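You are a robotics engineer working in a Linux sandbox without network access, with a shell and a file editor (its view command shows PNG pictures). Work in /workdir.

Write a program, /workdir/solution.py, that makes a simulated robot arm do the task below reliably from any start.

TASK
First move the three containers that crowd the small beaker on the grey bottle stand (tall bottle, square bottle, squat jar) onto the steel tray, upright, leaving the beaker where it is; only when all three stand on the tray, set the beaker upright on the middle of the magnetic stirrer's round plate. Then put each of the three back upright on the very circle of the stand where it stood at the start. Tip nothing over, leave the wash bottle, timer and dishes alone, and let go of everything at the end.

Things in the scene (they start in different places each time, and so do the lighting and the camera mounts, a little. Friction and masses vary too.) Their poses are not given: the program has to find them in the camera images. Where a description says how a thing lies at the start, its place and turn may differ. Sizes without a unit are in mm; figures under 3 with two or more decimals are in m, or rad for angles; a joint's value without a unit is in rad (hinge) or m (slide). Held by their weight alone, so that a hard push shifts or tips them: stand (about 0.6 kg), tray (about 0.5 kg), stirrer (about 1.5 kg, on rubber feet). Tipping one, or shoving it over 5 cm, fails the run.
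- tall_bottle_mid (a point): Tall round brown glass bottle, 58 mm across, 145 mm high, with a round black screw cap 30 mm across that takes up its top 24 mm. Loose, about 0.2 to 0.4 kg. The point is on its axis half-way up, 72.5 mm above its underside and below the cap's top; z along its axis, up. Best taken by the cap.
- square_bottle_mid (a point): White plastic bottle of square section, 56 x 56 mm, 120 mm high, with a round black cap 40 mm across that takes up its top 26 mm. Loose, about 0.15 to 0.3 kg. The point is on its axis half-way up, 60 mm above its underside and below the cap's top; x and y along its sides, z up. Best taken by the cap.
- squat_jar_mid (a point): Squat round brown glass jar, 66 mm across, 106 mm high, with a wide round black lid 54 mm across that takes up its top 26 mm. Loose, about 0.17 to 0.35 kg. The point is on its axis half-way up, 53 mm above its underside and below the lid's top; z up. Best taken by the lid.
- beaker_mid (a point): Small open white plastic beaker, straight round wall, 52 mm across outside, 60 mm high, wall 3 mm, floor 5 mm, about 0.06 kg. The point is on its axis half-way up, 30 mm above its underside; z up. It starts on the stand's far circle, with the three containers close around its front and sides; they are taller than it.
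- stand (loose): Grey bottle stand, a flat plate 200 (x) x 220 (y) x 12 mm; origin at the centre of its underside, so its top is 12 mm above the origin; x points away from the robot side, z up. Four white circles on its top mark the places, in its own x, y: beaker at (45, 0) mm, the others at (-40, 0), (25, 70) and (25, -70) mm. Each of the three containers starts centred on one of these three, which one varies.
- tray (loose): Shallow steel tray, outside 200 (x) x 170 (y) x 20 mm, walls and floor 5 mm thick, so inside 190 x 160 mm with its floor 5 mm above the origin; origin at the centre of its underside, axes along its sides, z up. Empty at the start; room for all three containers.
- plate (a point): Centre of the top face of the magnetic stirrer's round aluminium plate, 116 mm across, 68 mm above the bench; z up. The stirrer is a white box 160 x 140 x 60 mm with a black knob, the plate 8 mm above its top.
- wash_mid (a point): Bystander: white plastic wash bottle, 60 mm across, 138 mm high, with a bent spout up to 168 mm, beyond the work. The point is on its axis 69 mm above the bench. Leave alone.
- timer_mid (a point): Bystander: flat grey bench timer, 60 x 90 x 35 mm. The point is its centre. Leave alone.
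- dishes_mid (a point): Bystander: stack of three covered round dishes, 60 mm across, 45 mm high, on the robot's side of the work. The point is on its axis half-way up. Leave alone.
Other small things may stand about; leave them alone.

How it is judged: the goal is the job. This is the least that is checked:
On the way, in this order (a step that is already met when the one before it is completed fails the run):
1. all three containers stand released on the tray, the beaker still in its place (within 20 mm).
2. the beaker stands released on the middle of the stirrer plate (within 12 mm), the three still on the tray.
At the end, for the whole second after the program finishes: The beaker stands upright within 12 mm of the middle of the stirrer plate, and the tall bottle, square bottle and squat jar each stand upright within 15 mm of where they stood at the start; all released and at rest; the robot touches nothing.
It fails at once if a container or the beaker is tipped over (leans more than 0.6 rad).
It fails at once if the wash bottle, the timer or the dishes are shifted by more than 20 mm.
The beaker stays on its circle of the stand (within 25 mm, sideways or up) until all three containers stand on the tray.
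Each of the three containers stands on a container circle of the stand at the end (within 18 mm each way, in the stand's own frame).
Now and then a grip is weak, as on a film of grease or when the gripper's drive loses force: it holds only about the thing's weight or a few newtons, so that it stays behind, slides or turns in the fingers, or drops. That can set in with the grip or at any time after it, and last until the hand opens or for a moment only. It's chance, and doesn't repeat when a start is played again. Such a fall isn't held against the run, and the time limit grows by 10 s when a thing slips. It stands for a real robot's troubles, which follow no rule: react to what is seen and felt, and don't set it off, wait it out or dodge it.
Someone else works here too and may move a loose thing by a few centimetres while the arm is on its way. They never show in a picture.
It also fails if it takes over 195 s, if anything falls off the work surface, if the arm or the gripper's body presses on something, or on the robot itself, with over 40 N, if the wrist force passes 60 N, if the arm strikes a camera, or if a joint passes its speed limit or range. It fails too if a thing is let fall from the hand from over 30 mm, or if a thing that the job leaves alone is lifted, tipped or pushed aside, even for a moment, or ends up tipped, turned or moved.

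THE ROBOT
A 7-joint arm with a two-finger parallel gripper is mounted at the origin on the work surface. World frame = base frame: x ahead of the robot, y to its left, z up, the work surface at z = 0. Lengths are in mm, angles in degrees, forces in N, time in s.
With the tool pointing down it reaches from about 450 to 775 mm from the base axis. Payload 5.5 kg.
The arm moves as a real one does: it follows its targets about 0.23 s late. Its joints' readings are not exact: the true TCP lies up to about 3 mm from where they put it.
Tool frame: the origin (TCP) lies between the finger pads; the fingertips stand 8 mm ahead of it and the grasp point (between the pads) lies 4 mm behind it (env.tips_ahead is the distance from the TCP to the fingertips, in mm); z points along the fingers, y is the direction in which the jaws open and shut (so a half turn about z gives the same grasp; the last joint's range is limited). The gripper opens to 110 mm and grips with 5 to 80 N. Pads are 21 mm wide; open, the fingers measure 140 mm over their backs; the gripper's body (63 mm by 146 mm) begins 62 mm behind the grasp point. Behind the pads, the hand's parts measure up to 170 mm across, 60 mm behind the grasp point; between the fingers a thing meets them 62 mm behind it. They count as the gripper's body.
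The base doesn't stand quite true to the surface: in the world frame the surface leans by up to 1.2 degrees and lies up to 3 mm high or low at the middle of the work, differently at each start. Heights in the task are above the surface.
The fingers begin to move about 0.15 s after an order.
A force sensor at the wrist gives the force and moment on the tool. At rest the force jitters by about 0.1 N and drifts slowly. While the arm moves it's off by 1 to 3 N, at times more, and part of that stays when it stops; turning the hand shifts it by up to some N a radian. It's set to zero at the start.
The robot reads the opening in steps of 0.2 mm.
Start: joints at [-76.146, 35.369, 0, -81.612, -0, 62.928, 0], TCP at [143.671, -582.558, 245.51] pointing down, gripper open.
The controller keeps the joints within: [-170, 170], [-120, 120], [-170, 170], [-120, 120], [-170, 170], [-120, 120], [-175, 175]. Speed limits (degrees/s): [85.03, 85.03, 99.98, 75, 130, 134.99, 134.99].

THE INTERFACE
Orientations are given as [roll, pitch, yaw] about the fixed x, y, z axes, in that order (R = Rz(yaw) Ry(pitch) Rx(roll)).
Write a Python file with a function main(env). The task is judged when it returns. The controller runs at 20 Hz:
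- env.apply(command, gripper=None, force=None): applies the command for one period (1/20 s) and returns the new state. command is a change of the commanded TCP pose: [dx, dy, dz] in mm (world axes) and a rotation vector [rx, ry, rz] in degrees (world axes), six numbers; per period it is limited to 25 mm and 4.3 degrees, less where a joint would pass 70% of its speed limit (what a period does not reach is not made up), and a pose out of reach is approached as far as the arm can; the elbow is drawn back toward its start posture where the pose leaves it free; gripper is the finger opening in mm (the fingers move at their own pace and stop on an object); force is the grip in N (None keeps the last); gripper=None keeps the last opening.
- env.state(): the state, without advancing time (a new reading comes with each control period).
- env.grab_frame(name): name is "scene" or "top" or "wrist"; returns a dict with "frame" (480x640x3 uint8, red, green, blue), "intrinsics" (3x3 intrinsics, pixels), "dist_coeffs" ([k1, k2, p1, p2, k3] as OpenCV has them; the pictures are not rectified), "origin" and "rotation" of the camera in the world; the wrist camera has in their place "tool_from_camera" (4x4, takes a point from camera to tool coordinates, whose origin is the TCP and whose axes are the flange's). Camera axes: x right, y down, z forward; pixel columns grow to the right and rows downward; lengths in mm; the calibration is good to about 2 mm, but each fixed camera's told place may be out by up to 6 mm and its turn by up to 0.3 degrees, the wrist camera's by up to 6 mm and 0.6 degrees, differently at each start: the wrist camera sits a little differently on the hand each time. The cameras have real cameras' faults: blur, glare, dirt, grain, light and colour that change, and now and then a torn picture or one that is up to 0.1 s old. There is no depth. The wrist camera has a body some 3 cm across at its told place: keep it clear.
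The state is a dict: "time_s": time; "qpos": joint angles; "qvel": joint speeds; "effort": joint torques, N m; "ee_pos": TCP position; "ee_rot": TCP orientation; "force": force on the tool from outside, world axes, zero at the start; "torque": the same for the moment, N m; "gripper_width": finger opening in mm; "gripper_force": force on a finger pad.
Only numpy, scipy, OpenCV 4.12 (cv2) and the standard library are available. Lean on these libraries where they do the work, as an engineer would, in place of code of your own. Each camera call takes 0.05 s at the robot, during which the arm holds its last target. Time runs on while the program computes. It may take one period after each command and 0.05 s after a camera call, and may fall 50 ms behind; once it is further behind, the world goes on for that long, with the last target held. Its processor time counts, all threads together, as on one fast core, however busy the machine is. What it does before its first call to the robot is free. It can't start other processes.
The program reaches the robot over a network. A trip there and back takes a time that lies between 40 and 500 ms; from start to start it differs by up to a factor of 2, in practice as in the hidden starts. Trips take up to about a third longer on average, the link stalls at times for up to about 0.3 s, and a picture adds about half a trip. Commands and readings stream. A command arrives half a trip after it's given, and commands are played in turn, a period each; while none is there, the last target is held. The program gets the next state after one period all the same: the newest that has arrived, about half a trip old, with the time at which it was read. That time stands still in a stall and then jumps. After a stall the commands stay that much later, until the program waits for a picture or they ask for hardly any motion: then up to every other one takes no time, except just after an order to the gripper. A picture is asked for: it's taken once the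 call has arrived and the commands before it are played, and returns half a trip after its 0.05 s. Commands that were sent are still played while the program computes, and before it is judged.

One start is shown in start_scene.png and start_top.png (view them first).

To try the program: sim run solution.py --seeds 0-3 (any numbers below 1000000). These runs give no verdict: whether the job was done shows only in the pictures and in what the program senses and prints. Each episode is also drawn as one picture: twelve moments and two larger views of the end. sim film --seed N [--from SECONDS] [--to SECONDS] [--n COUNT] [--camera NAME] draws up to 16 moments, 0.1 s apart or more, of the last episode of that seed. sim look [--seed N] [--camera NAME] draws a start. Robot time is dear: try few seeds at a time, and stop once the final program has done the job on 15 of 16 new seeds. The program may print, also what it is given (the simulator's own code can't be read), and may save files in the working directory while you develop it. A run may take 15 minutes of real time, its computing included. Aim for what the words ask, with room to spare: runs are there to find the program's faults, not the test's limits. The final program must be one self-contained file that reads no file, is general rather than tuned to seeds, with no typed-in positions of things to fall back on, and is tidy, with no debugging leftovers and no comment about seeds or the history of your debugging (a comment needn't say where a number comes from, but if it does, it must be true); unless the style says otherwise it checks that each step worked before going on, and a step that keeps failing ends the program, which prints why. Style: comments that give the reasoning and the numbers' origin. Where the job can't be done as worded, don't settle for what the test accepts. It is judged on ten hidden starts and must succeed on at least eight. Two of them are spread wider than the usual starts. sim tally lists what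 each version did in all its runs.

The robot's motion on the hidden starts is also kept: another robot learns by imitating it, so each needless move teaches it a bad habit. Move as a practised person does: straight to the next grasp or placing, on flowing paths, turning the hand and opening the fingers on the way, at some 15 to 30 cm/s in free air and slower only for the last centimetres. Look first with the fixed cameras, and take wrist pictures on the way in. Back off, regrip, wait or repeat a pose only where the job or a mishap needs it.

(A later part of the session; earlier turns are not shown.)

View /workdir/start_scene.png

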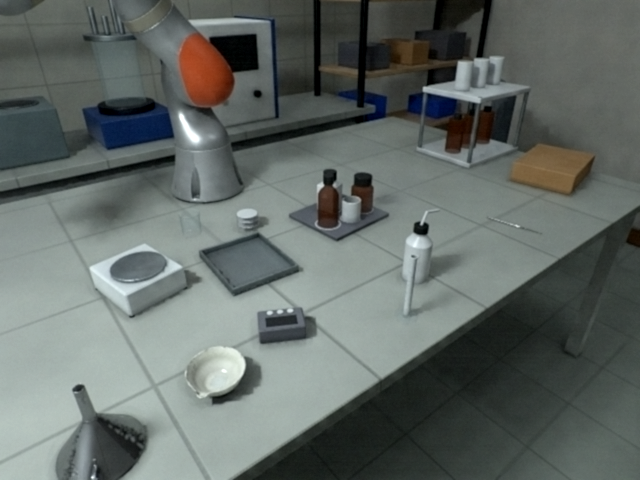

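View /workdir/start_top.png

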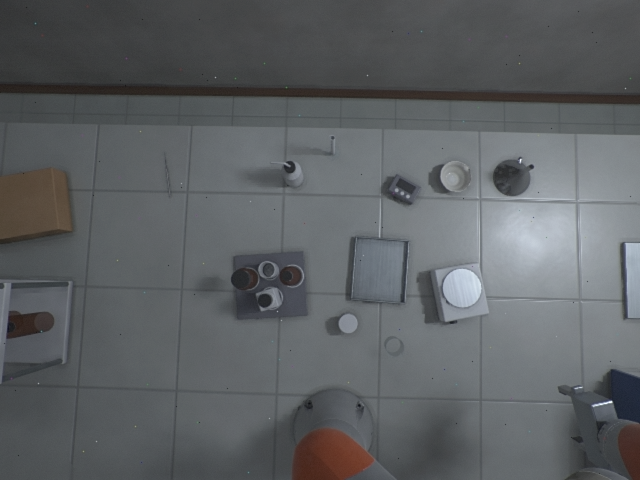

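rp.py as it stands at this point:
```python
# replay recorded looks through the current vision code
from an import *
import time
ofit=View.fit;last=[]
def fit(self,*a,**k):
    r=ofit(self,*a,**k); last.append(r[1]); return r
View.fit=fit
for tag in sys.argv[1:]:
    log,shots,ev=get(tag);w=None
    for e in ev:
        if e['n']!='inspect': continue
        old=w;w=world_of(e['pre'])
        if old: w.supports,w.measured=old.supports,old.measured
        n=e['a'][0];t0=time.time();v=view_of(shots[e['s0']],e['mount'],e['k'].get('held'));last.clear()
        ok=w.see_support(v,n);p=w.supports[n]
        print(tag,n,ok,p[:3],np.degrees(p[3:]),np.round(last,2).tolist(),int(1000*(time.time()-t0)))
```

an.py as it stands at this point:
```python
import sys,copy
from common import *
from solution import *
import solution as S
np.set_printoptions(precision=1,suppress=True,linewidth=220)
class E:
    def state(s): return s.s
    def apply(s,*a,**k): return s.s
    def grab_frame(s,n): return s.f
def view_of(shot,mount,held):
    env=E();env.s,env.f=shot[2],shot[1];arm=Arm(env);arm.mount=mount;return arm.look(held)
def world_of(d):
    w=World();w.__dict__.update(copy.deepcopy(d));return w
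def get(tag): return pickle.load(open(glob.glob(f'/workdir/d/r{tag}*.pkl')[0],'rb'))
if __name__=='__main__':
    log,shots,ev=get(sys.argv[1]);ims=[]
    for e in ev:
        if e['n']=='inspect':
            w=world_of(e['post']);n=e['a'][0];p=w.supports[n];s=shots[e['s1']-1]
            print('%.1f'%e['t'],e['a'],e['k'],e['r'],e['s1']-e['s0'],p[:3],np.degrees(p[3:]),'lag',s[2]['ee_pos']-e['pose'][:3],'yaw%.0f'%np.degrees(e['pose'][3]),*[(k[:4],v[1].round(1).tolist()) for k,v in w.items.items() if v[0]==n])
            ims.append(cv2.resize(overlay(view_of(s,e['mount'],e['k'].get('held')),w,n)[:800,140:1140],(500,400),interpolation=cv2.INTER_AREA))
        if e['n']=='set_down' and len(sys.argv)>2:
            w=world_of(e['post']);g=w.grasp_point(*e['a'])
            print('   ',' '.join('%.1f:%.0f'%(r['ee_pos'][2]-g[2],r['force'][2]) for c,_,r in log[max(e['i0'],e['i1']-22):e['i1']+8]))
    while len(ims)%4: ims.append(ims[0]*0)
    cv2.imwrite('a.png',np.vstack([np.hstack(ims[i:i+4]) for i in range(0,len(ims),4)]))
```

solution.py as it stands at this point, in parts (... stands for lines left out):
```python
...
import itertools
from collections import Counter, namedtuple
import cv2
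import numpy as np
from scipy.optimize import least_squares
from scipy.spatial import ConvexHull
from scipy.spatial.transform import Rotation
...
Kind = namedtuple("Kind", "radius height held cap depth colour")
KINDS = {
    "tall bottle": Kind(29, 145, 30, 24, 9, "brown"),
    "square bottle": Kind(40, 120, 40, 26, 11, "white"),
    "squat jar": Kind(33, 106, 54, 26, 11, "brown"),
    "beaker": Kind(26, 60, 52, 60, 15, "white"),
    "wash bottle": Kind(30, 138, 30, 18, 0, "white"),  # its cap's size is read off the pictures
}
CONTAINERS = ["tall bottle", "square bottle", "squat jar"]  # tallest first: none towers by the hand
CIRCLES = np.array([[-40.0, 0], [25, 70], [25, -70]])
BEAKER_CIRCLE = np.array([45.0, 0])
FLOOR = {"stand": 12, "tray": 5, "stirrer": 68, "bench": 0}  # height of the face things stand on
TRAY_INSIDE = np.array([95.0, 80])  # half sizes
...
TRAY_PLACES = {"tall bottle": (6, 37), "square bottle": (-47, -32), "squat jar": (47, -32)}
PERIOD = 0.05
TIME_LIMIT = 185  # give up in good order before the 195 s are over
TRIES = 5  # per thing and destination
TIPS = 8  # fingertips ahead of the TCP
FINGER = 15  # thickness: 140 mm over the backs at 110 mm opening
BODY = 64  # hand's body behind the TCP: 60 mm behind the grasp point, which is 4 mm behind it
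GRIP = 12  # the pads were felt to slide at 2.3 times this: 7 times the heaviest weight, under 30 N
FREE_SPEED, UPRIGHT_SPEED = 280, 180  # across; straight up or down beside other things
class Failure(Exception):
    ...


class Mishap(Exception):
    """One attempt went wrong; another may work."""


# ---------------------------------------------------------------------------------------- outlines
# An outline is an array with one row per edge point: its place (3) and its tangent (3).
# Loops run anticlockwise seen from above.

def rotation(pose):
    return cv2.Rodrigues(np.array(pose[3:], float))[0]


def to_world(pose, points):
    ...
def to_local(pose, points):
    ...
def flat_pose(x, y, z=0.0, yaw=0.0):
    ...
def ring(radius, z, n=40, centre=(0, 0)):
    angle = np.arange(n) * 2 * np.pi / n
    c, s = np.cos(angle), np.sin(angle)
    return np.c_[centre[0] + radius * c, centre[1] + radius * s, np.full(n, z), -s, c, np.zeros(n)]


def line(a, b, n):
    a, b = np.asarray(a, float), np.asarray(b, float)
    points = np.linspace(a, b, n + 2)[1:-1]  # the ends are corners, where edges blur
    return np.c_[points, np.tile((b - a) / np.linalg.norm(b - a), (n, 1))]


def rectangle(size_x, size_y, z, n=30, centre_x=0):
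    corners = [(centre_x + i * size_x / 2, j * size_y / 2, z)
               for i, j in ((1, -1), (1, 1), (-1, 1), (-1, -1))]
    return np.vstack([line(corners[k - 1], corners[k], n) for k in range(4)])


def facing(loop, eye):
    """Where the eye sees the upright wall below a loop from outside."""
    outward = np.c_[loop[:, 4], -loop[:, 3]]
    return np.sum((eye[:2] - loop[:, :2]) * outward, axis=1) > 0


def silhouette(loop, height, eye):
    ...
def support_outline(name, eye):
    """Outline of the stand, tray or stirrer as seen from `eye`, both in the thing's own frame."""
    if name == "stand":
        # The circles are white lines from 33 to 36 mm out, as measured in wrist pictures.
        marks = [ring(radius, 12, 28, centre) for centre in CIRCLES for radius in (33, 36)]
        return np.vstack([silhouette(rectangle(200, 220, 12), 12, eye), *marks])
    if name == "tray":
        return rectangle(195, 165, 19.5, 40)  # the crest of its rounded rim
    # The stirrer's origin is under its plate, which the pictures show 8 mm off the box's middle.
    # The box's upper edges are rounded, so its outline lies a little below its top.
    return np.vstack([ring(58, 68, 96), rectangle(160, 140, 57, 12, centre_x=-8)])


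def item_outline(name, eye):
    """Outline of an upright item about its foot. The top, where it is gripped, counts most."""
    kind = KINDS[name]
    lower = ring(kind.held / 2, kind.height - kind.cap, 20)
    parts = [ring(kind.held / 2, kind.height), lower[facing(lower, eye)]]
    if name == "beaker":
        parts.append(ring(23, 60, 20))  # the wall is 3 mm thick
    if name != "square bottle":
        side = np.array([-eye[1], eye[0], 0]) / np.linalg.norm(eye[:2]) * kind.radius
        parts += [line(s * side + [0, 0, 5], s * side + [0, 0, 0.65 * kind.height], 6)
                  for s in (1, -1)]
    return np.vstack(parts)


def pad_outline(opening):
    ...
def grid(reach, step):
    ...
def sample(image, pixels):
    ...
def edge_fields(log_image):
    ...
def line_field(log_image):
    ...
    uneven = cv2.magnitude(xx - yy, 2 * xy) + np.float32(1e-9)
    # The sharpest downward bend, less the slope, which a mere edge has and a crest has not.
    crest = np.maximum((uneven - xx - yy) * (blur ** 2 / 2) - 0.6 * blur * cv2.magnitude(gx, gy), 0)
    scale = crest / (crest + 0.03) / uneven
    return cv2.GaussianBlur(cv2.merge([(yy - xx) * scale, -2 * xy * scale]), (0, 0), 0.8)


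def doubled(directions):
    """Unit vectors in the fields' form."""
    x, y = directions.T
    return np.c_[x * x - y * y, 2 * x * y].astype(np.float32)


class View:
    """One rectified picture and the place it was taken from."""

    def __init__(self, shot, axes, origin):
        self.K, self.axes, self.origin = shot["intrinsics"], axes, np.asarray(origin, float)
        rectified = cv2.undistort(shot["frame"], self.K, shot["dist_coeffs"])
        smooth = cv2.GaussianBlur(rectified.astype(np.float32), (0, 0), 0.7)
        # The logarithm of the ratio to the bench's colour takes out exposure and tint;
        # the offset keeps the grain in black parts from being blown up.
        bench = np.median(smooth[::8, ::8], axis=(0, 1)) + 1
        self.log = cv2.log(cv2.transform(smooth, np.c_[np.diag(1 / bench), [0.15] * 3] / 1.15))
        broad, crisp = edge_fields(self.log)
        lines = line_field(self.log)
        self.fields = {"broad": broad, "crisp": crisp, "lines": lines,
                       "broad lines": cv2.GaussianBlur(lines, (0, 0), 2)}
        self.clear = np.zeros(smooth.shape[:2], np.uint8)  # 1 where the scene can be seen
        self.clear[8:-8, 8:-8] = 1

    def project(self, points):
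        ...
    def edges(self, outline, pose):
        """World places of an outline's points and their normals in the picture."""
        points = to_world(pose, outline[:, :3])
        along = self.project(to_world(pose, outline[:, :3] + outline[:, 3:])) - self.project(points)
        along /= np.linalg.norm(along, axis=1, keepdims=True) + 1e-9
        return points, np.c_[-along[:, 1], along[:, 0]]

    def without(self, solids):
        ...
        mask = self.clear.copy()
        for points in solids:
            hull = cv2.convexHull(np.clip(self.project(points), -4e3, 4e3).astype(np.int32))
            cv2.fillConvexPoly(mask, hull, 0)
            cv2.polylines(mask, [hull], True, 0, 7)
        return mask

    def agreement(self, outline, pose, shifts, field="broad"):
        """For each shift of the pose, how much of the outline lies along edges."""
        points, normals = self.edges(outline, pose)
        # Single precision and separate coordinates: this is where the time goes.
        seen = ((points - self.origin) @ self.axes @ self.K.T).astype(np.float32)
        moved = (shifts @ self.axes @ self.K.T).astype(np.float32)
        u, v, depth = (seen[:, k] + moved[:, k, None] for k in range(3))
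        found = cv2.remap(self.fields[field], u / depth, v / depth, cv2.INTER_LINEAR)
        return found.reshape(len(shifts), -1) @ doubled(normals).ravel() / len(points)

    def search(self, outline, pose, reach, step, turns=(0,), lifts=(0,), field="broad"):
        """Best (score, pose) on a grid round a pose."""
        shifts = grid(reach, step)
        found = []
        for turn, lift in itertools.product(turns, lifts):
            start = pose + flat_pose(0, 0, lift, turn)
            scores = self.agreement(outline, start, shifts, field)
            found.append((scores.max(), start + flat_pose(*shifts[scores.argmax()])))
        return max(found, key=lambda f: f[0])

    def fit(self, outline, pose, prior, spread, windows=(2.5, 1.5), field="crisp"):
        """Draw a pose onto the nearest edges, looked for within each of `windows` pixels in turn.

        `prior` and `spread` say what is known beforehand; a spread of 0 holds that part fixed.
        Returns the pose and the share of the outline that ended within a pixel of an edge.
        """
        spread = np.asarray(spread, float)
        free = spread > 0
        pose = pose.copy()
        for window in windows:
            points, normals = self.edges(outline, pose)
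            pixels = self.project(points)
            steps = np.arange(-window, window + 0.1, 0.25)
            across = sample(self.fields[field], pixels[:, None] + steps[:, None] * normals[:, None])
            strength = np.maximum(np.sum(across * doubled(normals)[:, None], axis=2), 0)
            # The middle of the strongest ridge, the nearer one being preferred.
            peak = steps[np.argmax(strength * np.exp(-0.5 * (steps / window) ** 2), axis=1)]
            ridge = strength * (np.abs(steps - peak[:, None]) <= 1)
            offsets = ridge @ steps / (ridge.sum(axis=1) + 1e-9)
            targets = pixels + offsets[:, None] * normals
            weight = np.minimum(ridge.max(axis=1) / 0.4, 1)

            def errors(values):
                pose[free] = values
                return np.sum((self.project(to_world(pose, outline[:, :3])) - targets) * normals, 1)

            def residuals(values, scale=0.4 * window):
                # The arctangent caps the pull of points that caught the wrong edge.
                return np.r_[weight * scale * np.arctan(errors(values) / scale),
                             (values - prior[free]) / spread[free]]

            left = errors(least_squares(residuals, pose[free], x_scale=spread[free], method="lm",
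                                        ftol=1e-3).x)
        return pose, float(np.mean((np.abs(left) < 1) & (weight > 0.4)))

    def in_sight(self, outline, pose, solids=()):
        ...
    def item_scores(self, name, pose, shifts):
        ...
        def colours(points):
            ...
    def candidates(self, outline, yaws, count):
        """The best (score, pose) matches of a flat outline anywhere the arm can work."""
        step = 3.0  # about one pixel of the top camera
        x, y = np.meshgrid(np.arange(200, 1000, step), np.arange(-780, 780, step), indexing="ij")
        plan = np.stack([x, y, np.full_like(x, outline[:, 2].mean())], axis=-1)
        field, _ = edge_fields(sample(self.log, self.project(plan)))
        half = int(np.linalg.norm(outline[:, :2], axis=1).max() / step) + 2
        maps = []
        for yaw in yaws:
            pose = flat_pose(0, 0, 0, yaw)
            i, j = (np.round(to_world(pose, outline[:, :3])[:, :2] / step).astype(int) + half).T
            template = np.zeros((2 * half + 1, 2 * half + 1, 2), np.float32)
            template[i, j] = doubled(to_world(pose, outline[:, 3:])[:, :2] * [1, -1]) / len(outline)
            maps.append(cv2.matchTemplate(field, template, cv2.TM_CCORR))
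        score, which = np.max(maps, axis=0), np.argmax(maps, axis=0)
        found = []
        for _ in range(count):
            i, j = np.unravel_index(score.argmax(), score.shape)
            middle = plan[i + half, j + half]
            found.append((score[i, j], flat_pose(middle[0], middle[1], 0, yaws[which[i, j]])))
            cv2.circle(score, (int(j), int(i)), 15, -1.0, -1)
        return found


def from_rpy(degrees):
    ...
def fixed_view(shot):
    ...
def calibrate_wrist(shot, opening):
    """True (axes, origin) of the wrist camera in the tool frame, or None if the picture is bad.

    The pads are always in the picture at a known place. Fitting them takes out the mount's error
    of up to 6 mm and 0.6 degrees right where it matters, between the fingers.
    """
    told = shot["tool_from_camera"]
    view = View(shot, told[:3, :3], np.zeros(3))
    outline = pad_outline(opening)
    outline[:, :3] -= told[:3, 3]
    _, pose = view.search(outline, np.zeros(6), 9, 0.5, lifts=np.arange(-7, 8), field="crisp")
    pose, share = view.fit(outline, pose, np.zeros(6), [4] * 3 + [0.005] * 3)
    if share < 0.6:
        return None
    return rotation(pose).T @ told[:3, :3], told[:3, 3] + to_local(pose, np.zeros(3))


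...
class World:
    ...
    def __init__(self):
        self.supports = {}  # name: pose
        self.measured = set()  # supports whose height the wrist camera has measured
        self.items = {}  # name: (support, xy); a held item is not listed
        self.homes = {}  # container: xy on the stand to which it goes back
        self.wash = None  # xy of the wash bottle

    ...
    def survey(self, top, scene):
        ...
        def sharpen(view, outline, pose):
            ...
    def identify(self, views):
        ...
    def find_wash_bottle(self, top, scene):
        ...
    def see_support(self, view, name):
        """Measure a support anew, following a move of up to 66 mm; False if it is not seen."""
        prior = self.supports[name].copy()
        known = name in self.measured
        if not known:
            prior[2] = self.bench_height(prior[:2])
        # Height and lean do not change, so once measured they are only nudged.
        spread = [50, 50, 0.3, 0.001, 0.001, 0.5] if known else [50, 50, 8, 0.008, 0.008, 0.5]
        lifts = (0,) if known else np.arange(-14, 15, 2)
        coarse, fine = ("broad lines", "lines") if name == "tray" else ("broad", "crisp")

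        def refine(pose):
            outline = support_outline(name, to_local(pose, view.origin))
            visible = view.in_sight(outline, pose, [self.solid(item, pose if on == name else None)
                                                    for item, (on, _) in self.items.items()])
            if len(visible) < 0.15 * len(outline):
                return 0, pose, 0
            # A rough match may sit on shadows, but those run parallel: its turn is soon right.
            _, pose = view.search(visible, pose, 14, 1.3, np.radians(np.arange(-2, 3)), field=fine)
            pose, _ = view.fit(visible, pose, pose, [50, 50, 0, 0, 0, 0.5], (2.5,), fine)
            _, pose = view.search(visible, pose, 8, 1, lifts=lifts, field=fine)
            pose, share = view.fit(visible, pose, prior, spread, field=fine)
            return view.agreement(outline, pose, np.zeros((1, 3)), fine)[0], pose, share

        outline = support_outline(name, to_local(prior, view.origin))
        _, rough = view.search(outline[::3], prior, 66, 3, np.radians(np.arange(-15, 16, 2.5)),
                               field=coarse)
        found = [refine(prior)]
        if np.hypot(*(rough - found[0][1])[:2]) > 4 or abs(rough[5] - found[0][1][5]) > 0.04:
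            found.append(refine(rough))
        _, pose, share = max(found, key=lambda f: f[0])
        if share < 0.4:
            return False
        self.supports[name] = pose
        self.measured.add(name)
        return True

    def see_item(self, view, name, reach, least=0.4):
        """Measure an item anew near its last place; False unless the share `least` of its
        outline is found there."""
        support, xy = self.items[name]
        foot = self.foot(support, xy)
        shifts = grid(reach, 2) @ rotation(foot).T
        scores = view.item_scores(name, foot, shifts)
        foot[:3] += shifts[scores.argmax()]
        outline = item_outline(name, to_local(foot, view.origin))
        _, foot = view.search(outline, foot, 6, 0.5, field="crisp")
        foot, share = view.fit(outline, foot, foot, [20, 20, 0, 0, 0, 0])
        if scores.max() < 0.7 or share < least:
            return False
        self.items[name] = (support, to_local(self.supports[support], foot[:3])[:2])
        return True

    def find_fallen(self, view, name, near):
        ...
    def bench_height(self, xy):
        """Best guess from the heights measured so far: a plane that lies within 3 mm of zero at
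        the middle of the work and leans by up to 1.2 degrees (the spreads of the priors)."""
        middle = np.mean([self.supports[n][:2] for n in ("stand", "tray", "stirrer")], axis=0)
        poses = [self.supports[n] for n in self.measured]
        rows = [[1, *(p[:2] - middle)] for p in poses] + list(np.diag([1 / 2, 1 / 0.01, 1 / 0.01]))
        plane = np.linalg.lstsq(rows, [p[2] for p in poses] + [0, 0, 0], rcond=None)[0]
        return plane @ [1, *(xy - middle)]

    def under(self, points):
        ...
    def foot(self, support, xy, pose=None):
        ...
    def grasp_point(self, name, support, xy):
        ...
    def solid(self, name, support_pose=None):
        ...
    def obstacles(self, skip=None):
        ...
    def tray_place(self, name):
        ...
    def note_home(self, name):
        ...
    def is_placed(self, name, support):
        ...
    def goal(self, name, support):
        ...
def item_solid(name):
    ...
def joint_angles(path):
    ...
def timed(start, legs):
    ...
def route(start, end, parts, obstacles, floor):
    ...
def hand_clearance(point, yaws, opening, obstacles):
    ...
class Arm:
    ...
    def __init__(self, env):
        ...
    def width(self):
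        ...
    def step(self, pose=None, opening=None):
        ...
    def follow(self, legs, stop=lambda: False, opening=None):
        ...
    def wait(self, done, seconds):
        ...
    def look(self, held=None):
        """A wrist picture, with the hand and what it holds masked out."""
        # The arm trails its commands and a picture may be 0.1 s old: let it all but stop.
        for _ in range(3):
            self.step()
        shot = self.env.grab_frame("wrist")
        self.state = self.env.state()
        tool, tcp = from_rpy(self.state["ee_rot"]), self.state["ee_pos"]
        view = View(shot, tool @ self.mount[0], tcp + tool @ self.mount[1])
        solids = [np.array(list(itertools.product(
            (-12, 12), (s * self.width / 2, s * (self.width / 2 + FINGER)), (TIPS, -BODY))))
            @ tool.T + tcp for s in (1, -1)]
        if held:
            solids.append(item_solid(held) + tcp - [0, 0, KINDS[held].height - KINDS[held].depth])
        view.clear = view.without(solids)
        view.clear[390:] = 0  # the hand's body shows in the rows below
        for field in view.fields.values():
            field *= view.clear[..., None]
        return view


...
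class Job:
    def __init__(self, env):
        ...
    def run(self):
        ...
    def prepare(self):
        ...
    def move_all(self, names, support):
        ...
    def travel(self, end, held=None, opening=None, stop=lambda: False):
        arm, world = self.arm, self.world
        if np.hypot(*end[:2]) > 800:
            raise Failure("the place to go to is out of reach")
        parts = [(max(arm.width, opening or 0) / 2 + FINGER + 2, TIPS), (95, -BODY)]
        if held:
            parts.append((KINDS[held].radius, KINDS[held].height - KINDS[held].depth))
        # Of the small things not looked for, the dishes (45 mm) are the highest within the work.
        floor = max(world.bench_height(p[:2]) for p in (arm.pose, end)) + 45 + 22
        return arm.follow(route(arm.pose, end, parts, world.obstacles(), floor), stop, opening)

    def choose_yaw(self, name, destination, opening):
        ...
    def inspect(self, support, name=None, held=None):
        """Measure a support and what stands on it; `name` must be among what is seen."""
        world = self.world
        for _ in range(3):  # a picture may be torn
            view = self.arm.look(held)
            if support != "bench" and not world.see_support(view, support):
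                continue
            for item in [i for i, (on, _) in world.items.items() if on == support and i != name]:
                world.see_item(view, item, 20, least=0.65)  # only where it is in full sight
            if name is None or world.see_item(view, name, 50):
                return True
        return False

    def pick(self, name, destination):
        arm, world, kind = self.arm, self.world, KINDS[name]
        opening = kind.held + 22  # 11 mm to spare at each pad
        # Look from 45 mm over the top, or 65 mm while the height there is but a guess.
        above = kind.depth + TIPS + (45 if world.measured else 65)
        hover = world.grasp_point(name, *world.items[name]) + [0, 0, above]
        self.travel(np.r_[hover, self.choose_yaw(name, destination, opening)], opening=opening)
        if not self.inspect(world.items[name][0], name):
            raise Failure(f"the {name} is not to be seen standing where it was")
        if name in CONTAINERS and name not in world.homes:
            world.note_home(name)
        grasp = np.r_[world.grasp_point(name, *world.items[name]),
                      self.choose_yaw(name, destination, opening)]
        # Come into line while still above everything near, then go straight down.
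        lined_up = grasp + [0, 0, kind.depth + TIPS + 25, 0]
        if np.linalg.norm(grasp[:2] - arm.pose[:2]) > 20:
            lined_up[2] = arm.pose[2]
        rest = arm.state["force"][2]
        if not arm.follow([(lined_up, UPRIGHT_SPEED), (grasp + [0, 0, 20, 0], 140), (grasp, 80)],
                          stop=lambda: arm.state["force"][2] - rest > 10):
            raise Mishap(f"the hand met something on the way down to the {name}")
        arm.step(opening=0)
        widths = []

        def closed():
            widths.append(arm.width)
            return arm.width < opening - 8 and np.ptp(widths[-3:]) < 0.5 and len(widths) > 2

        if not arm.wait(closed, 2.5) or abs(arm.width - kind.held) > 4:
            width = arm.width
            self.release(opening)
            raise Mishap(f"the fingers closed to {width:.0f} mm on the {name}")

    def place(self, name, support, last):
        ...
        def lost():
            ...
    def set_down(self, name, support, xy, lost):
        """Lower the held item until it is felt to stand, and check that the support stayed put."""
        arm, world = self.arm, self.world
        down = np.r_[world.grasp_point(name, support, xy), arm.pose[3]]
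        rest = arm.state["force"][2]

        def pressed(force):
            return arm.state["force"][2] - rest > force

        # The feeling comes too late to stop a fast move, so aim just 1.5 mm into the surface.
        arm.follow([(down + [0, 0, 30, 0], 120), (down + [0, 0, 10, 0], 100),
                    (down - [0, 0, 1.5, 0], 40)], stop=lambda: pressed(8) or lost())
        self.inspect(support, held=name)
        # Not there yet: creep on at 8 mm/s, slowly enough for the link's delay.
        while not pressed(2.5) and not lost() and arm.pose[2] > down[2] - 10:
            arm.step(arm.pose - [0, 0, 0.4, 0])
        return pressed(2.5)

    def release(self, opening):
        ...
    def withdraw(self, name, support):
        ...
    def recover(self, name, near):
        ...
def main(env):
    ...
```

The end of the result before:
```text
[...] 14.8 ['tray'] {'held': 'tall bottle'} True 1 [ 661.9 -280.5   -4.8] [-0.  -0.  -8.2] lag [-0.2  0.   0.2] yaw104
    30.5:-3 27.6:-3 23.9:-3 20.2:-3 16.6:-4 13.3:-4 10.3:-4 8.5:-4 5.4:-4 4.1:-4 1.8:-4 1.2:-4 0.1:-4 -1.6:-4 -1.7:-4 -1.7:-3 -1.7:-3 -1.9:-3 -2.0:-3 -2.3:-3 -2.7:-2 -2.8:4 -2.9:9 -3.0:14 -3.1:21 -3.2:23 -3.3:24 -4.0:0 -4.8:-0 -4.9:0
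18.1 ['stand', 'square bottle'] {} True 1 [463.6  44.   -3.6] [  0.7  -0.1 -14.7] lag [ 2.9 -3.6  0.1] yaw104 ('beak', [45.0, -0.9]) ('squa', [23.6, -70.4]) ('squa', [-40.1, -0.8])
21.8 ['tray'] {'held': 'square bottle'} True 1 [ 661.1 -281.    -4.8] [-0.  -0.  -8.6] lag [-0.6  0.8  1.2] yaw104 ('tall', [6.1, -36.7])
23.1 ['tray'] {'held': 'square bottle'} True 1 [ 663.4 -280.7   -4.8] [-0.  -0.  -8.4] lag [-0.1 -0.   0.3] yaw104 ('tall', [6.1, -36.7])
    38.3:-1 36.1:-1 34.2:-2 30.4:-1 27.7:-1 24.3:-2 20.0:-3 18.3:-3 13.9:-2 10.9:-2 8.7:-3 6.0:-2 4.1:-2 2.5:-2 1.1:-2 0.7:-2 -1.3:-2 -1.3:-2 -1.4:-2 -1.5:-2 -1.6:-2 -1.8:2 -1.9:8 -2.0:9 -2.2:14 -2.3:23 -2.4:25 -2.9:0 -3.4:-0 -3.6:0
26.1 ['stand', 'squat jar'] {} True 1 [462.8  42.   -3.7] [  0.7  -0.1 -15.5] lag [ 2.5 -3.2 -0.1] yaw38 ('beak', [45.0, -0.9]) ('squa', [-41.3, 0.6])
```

```bash
cd /workdir; cat > t12.py <<'E'
from an import *
ims=[]
for tag,n in(('466_25','stirrer'),('446_16','stand'),('446_16','stirrer'),('462_14','stirrer')):
    log,shots,ev=get(tag);e=[e for e in ev if e['n']=='inspect' and e['a'][0]==n][0]
    ims.append(overlay(view_of(shots[e['s1']-1],e['mount'],e['k'].get('held')),world_of(e['post']),n)[:720,140:1080])
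cv2.imwrite('a.png',np.vstack([np.hstack(ims[:2]),np.hstack(ims[2:])]))
X=[];Y=[]
for f in glob.glob('d/r*.pkl'):
    log,shots,ev=pickle.load(open(f,'rb'));I=[e for e in ev if e['n']=='inspect']
    for a,b in zip(I,I[1:]):
        if a['k'].get('held') and b['k'].get('held') and a['a']==b['a']:
            n=a['a'][0];la,lb=[shots[e['s1']-1][2]['ee_pos']-e['pose'][:3] for e in(a,b)]
            d=(a['post']['supports'][n]-b['post']['supports'][n])[:2];l=(la-lb)[:2]
            if np.linalg.norm(l)>1.5: print(n,l,d,round(-d@l/(l@l),2))
E
python3 t12.py
```

View /workdir/a.png

```text
stirrer [-0.3 -3.7] [1.  2.4] 0.65
tray [-0.4  1.7] [ 0.3 -1.1] 0.66
stirrer [ 1.4 -5.4] [-2.   6.5] 1.21
stand [-0.  -2.4] [-0.7  2.2] 0.89
stirrer [ 0.6 -3.1] [-0.6  2.4] 0.77
stand [ 1.  -1.2] [-1.1  1.7] 1.29
stirrer [-0.2  2.7] [-0.  -2.8] 1.01
stand [-1.2 -1.3] [0.5 2. ] 1.06
stand [-0.7 -1.6] [-0.1  1.3] 0.67
stirrer [ 0.  -3.3] [-0.8  3.4] 1.04
```

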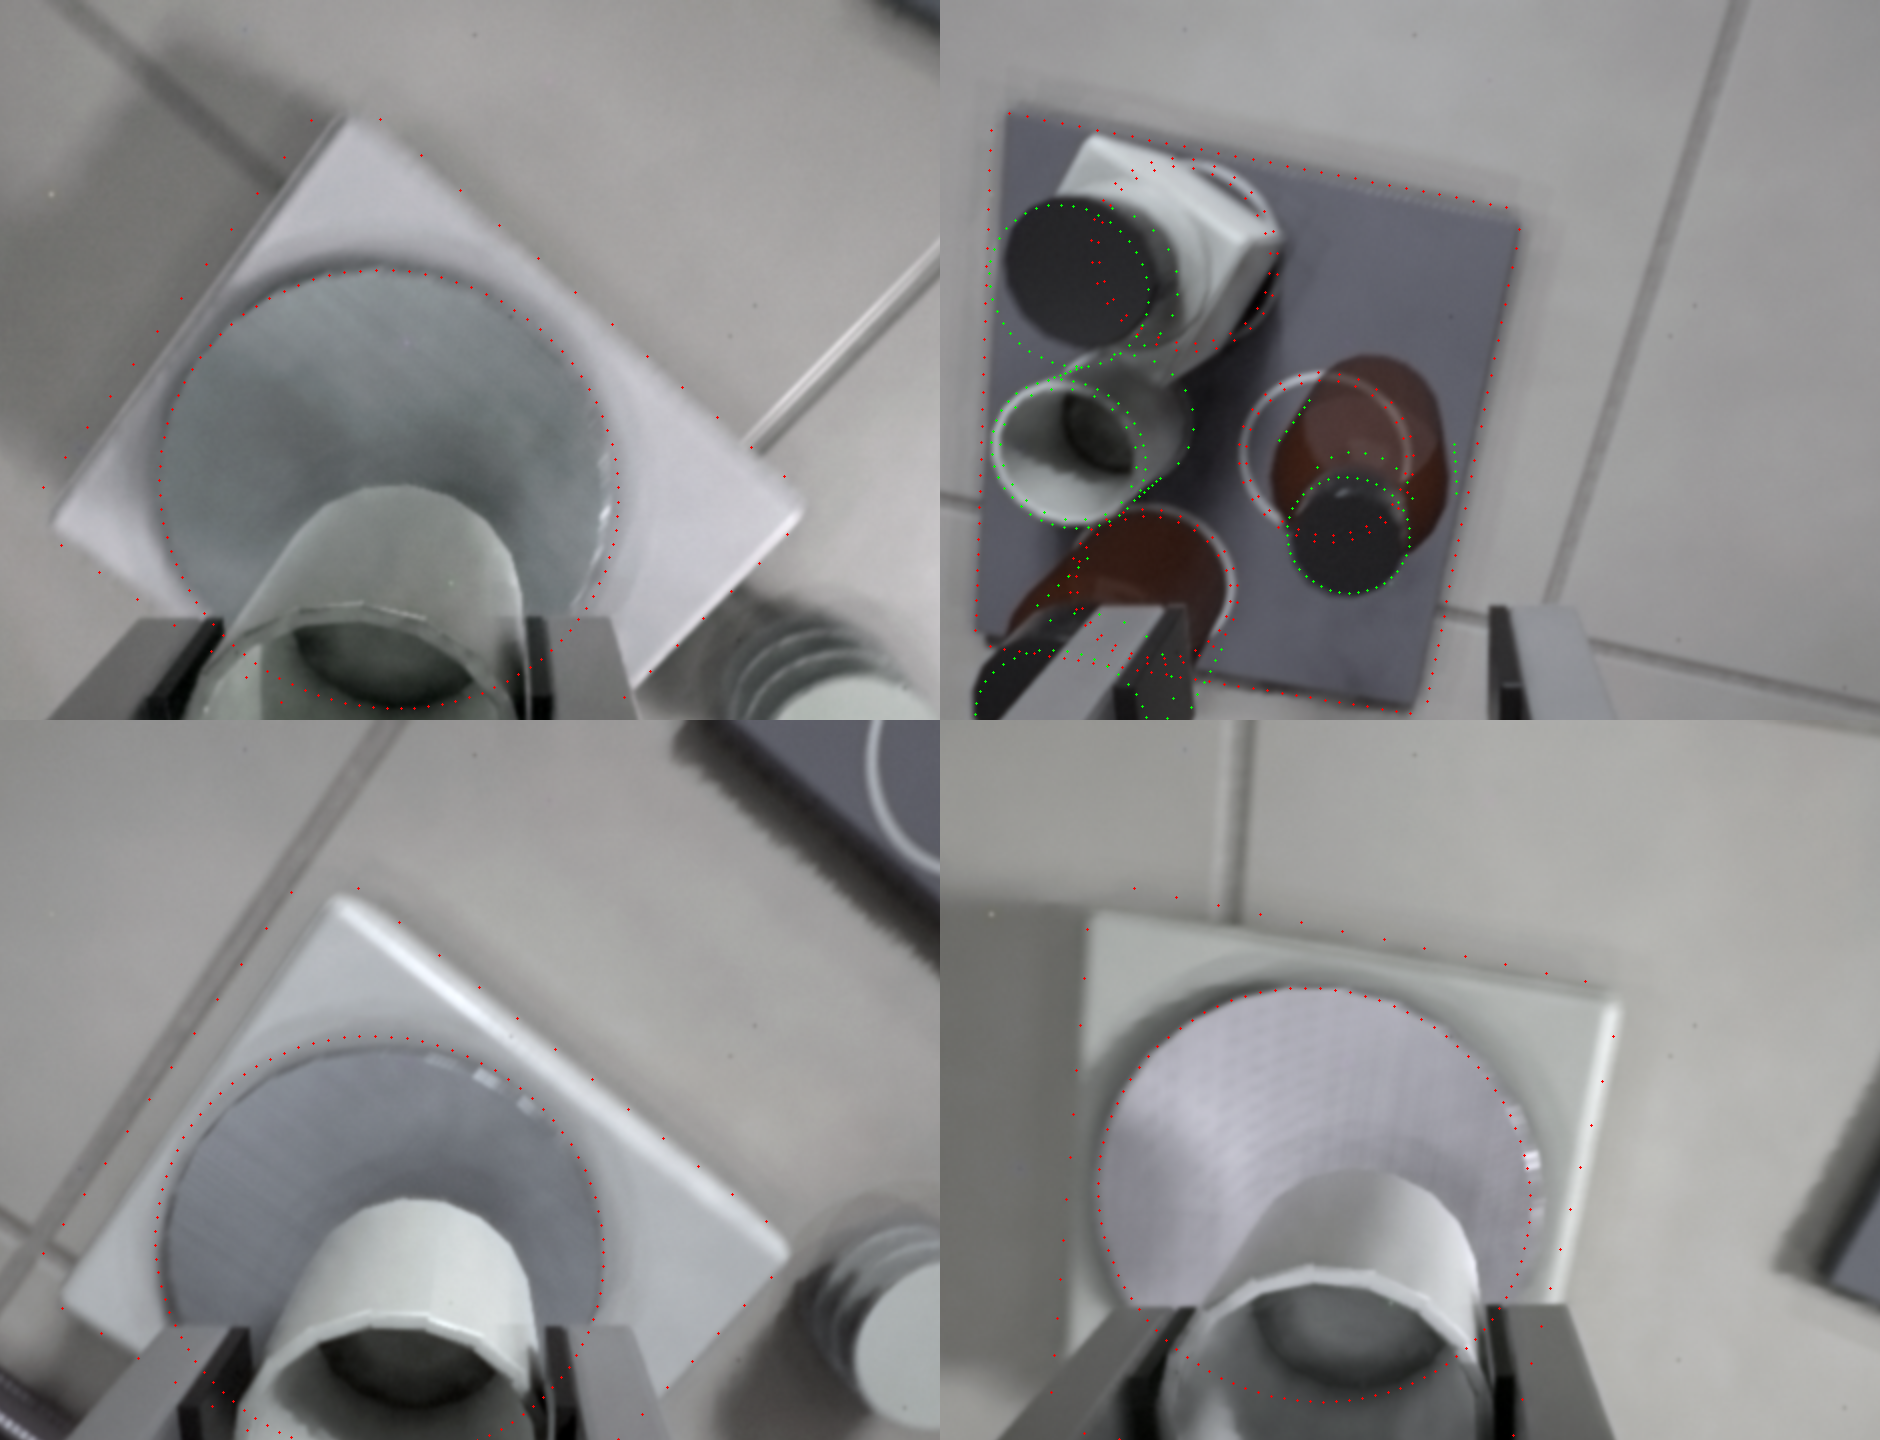

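```bash
cd /workdir; cat > ed.py <<'E'
s=open('/workdir/solution.py').read()
def rep(a,b,new):
    global s
    i=s.index(a);j=s.index(b,i);s=s[:i]+new+s[j:]
def sub(a,b):
    global s
    assert a in s,a
    s=s.replace(a,b)
def save(): open('/workdir/solution.py','w').write(s)
E
python3 - <<'E'
from ed import *
sub('''its place (3) and its tangent (3).
# Loops run''','''its place (3), its tangent (3), and a
# flag that is 1 where it shows as a bright line, not as a step in colour. Loops run''')
sub(''' Loops run anticlockwise seen from above.''',''' Loops run anticlockwise.''')
sub('''    return np.c_[centre[0] + radius * c, centre[1] + radius * s, np.full(n, z), -s, c, np.zeros(n)]''','''    return np.c_[centre[0] + radius * c, centre[1] + radius * s, np.full(n, z),
                 -s, c, np.zeros((n, 2))]''')
sub("np.tile((b - a) / np.linalg.norm(b - a), (n, 1))]","np.tile((b - a) / np.linalg.norm(b - a), (n, 1)), np.zeros(n)]")
sub('''def facing(''','''def bright(outline):
    return np.c_[outline[:, :6], np.ones(len(outline))]


def facing(''')
rep('        # The circles are white lines','def item_outline','''        # The white circles' radii were measured in wrist pictures.
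        marks = [ring(34.5, 12, 60, centre) for centre in CIRCLES] + [ring(27.7, 12, 40, BEAKER_CIRCLE)]
        return np.vstack([silhouette(rectangle(200, 220, 12), 12, eye), bright(np.vstack(marks))])
    if name == "tray":
        return bright(rectangle(195, 165, 19.5, 40))  # the crest of its rounded rim
    # The stirrer's origin is under its plate. The box's rounded top was measured in wrist pictures.
    return np.vstack([ring(58, 68, 96), rectangle(156, 140, 57, 24, centre_x=-10)])


''')
sub("parts.append(ring(23, 60, 20))  # the wall is 3 mm thick","parts.append(bright(ring(24.5, 60, 20)))  # the middle of its 3 mm rim")
rep('def doubled(','class View','''def wanted(outline, normals):
    """What the merged edge and line fields should read where an outline has these normals."""
    x, y = normals.T
    doubled, is_line = np.c_[x * x - y * y, 2 * x * y], outline[:, 6:]
    return np.c_[doubled * (1 - is_line), doubled * is_line].astype(np.float32)


''')
rep('        self.fields = {','        self.clear = np.zeros','''        self.broad = cv2.merge([broad, cv2.GaussianBlur(lines, (0, 0), 1.5)])
        self.crisp = cv2.merge([crisp, lines])
''')
import ed
ed.s=ed.s.replace("outline[:, 3:]","outline[:, 3:6]").replace('field="broad"','crisp=False').replace('(2.5, 1.5), field="crisp")','(2.5, 1.5))').replace('field="crisp"','crisp=True')
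sub("self.fields[field], u / depth","self.crisp if crisp else self.broad, u / depth")
sub("doubled(normals)","wanted(outline, normals)")
sub("start, shifts, field)","start, shifts, crisp)")
sub("sample(self.fields[field],","sample(self.crisp,")
sub('''            template[i, j] = doubled(to_world(pose, outline[:, 3:6])[:, :2] * [1, -1]) / len(outline)''','''            # Rows run along x and columns along y, so a tangent (x, y) has the normal (x, -y).
            normals = to_world(pose, outline[:, 3:6])[:, :2] * [1, -1]
            template[i, j] = wanted(outline, normals)[:, :2] / len(outline)''')
sub('''        for field in view.fields.values():
            field *= view.clear[..., None]
''','''        view.broad, view.crisp = (cv2.copyTo(f, view.clear) for f in (view.broad, view.crisp))
''')
rep('        prior = self.supports[name].copy()','    def see_item','''        prior = self.supports[name].copy()
        heights = self.heights.setdefault(name, [])
        if not heights:
            prior[2] = self.bench_height(prior[:2])
        lean = 0.002 if heights else 0.008  # it does not change, so once measured it is only nudged

        def refine(pose):
            outline = support_outline(name, to_local(pose, view.origin))
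            visible = view.in_sight(outline, pose, [self.solid(item, pose if on == name else None)
                                                    for item, (on, _) in self.items.items()])
            if len(visible) < 0.15 * len(outline):
                return 0, pose, visible
            # Get the turn right first: even at a wrong height the sides run parallel.
            _, pose = view.search(visible, pose, 14, 1.3, np.radians(np.arange(-2, 3)), crisp=True)
            pose, _ = view.fit(visible, pose, pose, [50, 50, 0, 0, 0, 0.5], (2.5,))
            # Height shows only in size, so search for it along the line of sight.
            ray = (view.origin - pose[:3]) / (view.origin[2] - pose[2])
            _, pose = max((view.search(visible, pose + flat_pose(*lift * ray), 8, 1, crisp=True)
                           for lift in np.arange(-14, 15, 2)), key=lambda f: f[0])
            pose, _ = view.fit(visible, pose, prior, [50, 50, 8, lean, lean, 0.5])
            return view.agreement(outline, pose, np.zeros((1, 3)), True)[0], pose, visible

        outline = support_outline(name, to_local(prior, view.origin))
        _, rough = view.search(outline[::3], prior, 66, 3, np.radians(np.arange(-15, 16, 2.5)))
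        found = [refine(prior)]
        if np.hypot(*(rough - found[0][1])[:2]) > 4 or abs(rough[5] - found[0][1][5]) > 0.04:
            found.append(refine(rough))
        score, pose, visible = max(found, key=lambda f: f[0])
        if score <= 0:
            return False
        # A partial view gives a poor height now and then; the median of all views does not.
        measured = pose[2]
        ray = (view.origin - pose[:3]) / (view.origin[2] - measured)
        pose[:3] += (np.median(heights + [measured]) - measured) * ray
        pose, share = view.fit(visible, pose, pose, [50, 50, 0, 0, 0, 0.5], (2.5,))
        if share < 0.4:
            return False
        heights.append(measured)
        self.supports[name] = pose
        return True

''')
sub("self.measured = set()  # supports whose height the wrist camera has measured","self.heights = {}  # support: its heights as measured by the wrist camera")
sub("for n in self.measured]","for n, heights in self.heights.items() if heights]")
sub("45 if world.measured else","45 if world.heights else")
rep('        # The arm trails its commands and','        view = View(shot, tool','''        for _ in range(3):
            self.step()
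        for _ in range(2):  # the arm trails its commands, and motion blurs the picture
            shot = self.env.grab_frame("wrist")
            self.state = self.env.state()
            behind = self.state["ee_pos"] - self.pose[:3]
            if np.hypot(*behind[:2]) < 2 and abs(behind[2]) < 4:
                break
        # The picture is older than the state; trials put the arm 0.9 times as far behind again.
        tool, tcp = from_rpy(self.state["ee_rot"]), self.state["ee_pos"] + 0.9 * behind
''')
sub('''        return arm.follow(route(arm.pose, end, parts, world.obstacles(), floor), stop, opening)''','''        # Sink in slowly at the end, so that the sideways motion has died down for the picture.
        legs = route(arm.pose, end + [0, 0, 14, 0], parts, world.obstacles(), floor) + [(end, 55)]
        return arm.follow(legs, stop, opening)''')
sub("down[2] - 10","down[2] - 18")
save()
E
sed -i 's/if old: w.supports,w.measured=.*/w.heights={}\n        if old: w.supports,w.heights=old.supports,old.heights/; s/np.round(last,2).tolist()/np.round(w.heights[n][-1:],1),np.round(last[-1:],2).tolist()/' rp.py
sed -i 's/def grab_frame(s,n): return s.f/def grab_frame(s,n): return s.f/; s/^def view_of(shot,mount,held):/def view_of(shot,mount,held,pose=None):/; s/arm.mount=mount;return/arm.mount=mount;arm.pose=arm.pose if pose is None else pose;return/' an.py
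sed -i "s/e\['k'\].get('held'))/e['k'].get('held'),e['pose'])/" an.py rp.py
OMP_NUM_THREADS=1 python3 rp.py 464_0 466_25 446_16 462_14 453_23 | sort -s -k1,2 | awk '{if($2$1!=p)printf "\n%s %s: ",$1,$2; p=$2$1; $1=$2=$3=""; print}' | cut -c1-100
```

```text

446_16 stand:    [ 423.9 -250.5 -5.1] [0.5 0.3 2.2] [-5.1] [0.66] 65
   [ 424.1 -252.6 -7.5] [0.5 0.3 2.2] [-9.9] [0.46] 67
   [ 421.6 -252.7 -9.2] [0.5 0.2 2.3] [-9.2] [0.74] 76
   [ 421.8 -252.1 -8.5] [0.5 0.1 2.2] [-7.9] [0.78] 81
   [ 421.6 -251.5 -9.2] [0.5 0.1 2. ] [-9.7] [0.81] 81
   [ 421.5 -251.2 -9.3] [ 0.5 -0. 1.9] [-9.4] [0.84] 82
   [ 421.8 -250.7 -9.2] [ 0.5 -0.1 2. ] [-9.2] [0.81] 86
   [ 421.4 -251.1 -9.3] [ 0.4 -0.2 2. ] [-9.4] [0.83] 79
   [ 421.6 -250.8 -9.3] [ 0.4 -0.3 2. ] [-9.3] [0.81] 76
   [ 421.5 -251.2 -9.3] [ 0.4 -0.4 1.9] [-9.4] [0.84] 87
   [ 421.6 -250.9 -9.3] [ 0.4 -0.4 2. ] [-9.2] [0.81] 83
   [ 421.5 -251.3 -9.3] [ 0.4 -0.5 2. ] [-9.4] [0.84] 85
   [ 421.6 -251. -9.3] [ 0.4 -0.6 2. ] [-9.1] [0.81] 76
   [ 421.5 -251.2 -9.3] [ 0.4 -0.6 2. ] [-9.5] [0.84] 100

446_16 stirrer:    [492.4 35.8 -4.7] [0. 0.4 0.2] [-4.7] [0.55] 68
   [491.8 35.5 -5. ] [ 0. 0.4 -0.3] [-5.3] [0.74] 64

446_16 tray:    [614.9 257.7 -3.5] [ 0.6 -0.5 -6.5] [-3.5] [0.92] 57
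   [615. 257.1 -2.7] [ 0.7 -0.6 -6.4] [-2.] [0.94] 60
   [615.5 256.3 -2. ] [ 0.8 -0.6 -6.4] [-1.9] [1.0] 61
   [616.3 256.1 -2. ] [ 0.8 -0.6 -6.4] [-1.2] [0.92] 58
   [615.1 257.1 -2. ] [ 0.8 -0.6 -6.6] [-3.5] [0.95] 67
   [615.5 257. -2.5] [ 0.8 -0.6 -6.6] [-3.1] [0.95] 68
   [615.2 257.7 -2.1] [ 0.8 -0.6 -6.6] [-2.1] [0.97] 60

453_23 stand:    [464. 41.4 -3.2] [ 0.7 -0.3 -14.7] [-3.2] [0.89] 53
   [466.4 43.2 -3.1] [ 0.6 -0.3 -14.4] [-3.1] [0.82] 57
   [465. 39.1 -3.1] [ 0.7 -0.3 -15.5] [-3.1] [0.74] 78
   [465. 39.7 -3.1] [ 0.7 -0.3 -14.5] [-2.8] [0.82] 84
   [465.2 39.2 -3.1] [ 0.7 -0.3 -14.6] [-3.3] [0.82] 65
   [465.6 39. -3.1] [ 0.7 -0.3 -14.8] [-2.5] [0.78] 65
   [465.3 40.4 -3.1] [ 0.7 -0.3 -14.7] [-3.9] [0.86] 59
   [466.3 42.9 -3.1] [ 0.7 -0.3 -14.6] [-3.3] [0.86] 57
   [463.8 41. -3.2] [ 0.7 -0.3 -14.7] [-3.5] [0.99] 82
   [463.9 40.6 -3.1] [ 0.8 -0.2 -14.7] [-2.9] [0.99] 80
   [463.9 41. -3.1] [ 0.8 -0.2 -14.7] [-2.5] [0.97] 79

453_23 stirrer:    [413.9 348.6 2.9] [ 0.2 0.2 -12.4] [2.9] [0.47] 72
   [414.5 349.4 2.5] [ 0.2 0.2 -12.6] [2.2] [0.61] 73

453_23 tray:    [ 661.6 -280. -4.2] [ 0.4 -0. -8.2] [-4.2] [0.69] 71
   [ 661.5 -280.2 -3.2] [ 0.4 -0.1 -8.3] [-2.1] [0.75] 53
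   [ 662. -280.2 -4.2] [ 0.4 -0.1 -8.2] [-4.3] [0.67] 55
   [ 661.7 -280.4 -4.2] [ 0.5 -0.1 -8.3] [-4.2] [0.74] 59
   [ 660.8 -280.3 -4.2] [ 0.5 -0.1 -8.5] [-5.] [0.72] 58
   [ 660.3 -280.4 -4.2] [ 0.4 -0.1 -8.7] [-3.5] [0.69] 63
   [ 664.5 -279.9 -4.2] [ 0.5 -0.1 -7.6] [-6.5] [0.85] 56
   [ 659.5 -279.8 -4.2] [ 0.5 -0.1 -8.3] [-4.2] [0.93] 67
   [ 665.2 -279.8 -4.2] [ 0.5 -0.1 -7.7] [-6.1] [0.78] 55
   [ 662.7 -279.9 -4.2] [ 0.5 -0.1 -8. ] [-5.1] [0.67] 58
   [ 654.8 -279.2 -4.3] [ 0.5 -0.1 -8. ] [-4.6] [0.68] 57

462_14 stand:    [499.7 103.1 -1.2] [ 0.1 -0.2 -14.9] [-1.2] [0.78] 84
   [500.1 105.6 1. ] [ 0.1 -0.2 -14.2] [3.2] [0.6] 61
   [498.5 102.6 2.8] [ 0.1 -0.1 -14.5] [2.8] [0.66] 119
   [499.2 102.2 2.8] [ 0.1 -0.1 -15. ] [2.8] [0.8] 84
   [498.4 102.5 2.8] [ 0. -0.1 -15. ] [2.1] [0.83] 74
   [498.7 102. 2.7] [ -0. -0. -14.9] [2.6] [0.81] 80
   [500.1 101.8 2.8] [ -0. 0. -14.9] [2.8] [0.79] 78
   [500.5 102. 2.8] [ -0. 0. -14.9] [3.1] [0.84] 64
   [498.8 101.9 2.8] [ -0. 0.1 -15. ] [1.3] [0.87] 57
   [499.4 101.9 2.7] [ -0.1 0.1 -15. ] [2.] [0.89] 59
   [498.6 102.1 2.6] [ -0.1 0.2 -15. ] [1.1] [0.84] 60

462_14 stirrer:    [446.2 403.1 -8.7] [ 0.1 0. -1.3] [-8.7] [0.66] 91
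   [446.3 401.2 -4. ] [ 0.1 0. -1. ] [0.7] [0.59] 76
   [446.4 400.6 -0. ] [ 0.1 0.1 -1.3] [-0.] [0.77] 71
   [446.6 400.6 0.3] [ 0.1 0.1 -1.1] [0.7] [0.74] 73

462_14 tray:    [ 629.4 -330. 13.9] [ 0.1 -0. -6. ] [13.9] [0.78] 64
   [ 626.6 -331.1 7.7] [ 0.1 -0. -6. ] [1.4] [0.63] 91
   [ 624.8 -329.8 1.6] [ 0.1 0. -5.9] [1.6] [0.97] 83
   [ 624.7 -330.2 1.6] [ 0.1 0. -6. ] [1.5] [1.0] 61
   [ 624.5 -329.4 1.5] [ 0.1 0. -6.1] [1.3] [0.99] 74
   [ 624.4 -329.6 1.5] [ 0.1 0. -6.2] [1.5] [0.96] 68
   [ 624.5 -329.7 1.5] [ 0.1 0.1 -6. ] [1.5] [0.99] 59
   [ 624. -330.5 1.5] [ 0.1 0.1 -5.9] [2.3] [0.68] 78
   [ 625.1 -329.8 1.5] [ 0.1 0.1 -6.1] [2.3] [0.79] 50

464_0 stand:    [466.7 403.3 2.7] [ 0.1 -0.2 -17.2] [2.7] [0.66] 77
   [467. 402.7 6. ] [ 0.1 -0.2 -18.7] [9.3] [0.53] 87
   [463.5 401.9 3.1] [ 0.2 -0.2 -16.7] [3.1] [0.61] 70
   [465.2 402.4 4.8] [ 0.2 -0.2 -17. ] [6.5] [0.61] 76
   [463.9 401.9 3.1] [ 0.2 -0.1 -17.3] [1.9] [0.8] 73
   [464.2 400.5 3.5] [ 0.2 -0.1 -17.2] [3.9] [0.9] 65
   [465.9 402.8 3.9] [ 0.2 -0.1 -17.5] [7.4] [0.73] 79
   [466.5 402.8 5.2] [ 0.2 -0. -17.5] [8.1] [0.75] 79
   [464.8 401.6 3.9] [ 0.2 -0. -17.2] [2.2] [0.78] 75
   [465.5 401.8 4.1] [ 0.3 -0. -17.3] [4.3] [0.88] 82
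   [464.7 401.8 3.9] [ 0.3 -0.1 -17.1] [3.7] [0.86] 77

464_0 stirrer:    [543.3 76.1 1. ] [ 0.8 -0.3 -17.8] [1.] [0.74] 64
   [543.3 76.7 0.9] [ 0.9 -0.3 -17.9] [0.8] [0.65] 70

464_0 tray:    [ 445.4 -208.3 -1.8] [0.7 0.1 3.4] [-1.8] [0.99] 65
   [ 445. -208.1 -2. ] [0.7 0.1 3.4] [-2.1] [1.0] 62
   [ 444.7 -208.7 -1.8] [0.8 0.1 3.4] [-0.9] [1.0] 56
   [ 444.1 -209.2 -1.5] [0.8 0.1 3.3] [-1.1] [0.99] 55
   [ 443.3 -207.2 -1.8] [0.8 0.1 3.4] [-2.1] [0.97] 54
   [ 443. -207.7 -1.9] [0.8 0.1 3.4] [-2.] [0.91] 49
   [ 442.8 -207.9 -1.8] [0.8 0.1 3.3] [-1.1] [0.84] 53
   [ 443.1 -209.4 -1.9] [0.8 0.1 3.3] [-1.9] [0.89] 53
   [ 444.1 -208. -1.8] [0.8 0.1 3.1] [-0.9] [0.79] 71

466_25 stand:    [ 445. -399.1 0.7] [-0.1 0.1 14.9] [0.7] [0.58] 66
   [ 445. -400.9 0.8] [-0. 0.1 15.2] [1.] [0.79] 59
   [ 443.6 -399.7 0.7] [-0. 0. 14.7] [-2.9] [0.48] 65
   [ 443.4 -398.3 0.8] [ 0. 0.1 14.9] [1.5] [0.63] 72

466_25 stirrer:    [525.6 -76.4 5. ] [0.1 0. 0.7] [5.] [0.55] 65
   [525.5 -77.1 4.6] [0.1 0.1 0.7] [4.3] [0.58] 62
   [525.8 -76.9 5. ] [0.1 0.1 0.6] [5.9] [0.64] 60
   [525.5 -77.3 4.7] [0.1 0.1 0.7] [4.4] [0.63] 58
   [525.8 -77. 5. ] [0.1 0.1 0.6] [5.6] [0.73] 62
   [525.5 -77.3 4.7] [0.1 0.2 0.7] [4.4] [0.64] 69
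   [526.1 -77.2 4.4] [0.1 0.2 0.6] [1.1] [0.67] 66
   [525.5 -77.3 4.4] [0.1 0.2 0.7] [4.4] [0.64] 64
   [526. -77.3 4.4] [0.1 0.2 0.6] [0.6] [0.66] 63
   [525.5 -77.3 4.4] [0.1 0.2 0.7] [4.3] [0.66] 77

466_25 tray:    [442.7 365.8 -0.5] [ 0.2 0.4 -2.2] [-0.5] [0.97] 55
   [442.8 364.7 -0.5] [ 0.2 0.4 -2.3] [-0.5] [0.94] 52
   [443.5 364.8 -0.5] [ 0.3 0.4 -1.8] [-0.6] [0.81] 51
   [443.7 364.3 -0.5] [ 0.3 0.4 -1.9] [-1.] [0.83] 54
   [444. 365.3 -0.5] [ 0.3 0.4 -2.1] [2.] [0.92] 67
   [444. 365.3 -0.5] [ 0.3 0.4 -2.1] [2.] [0.0] 60
```

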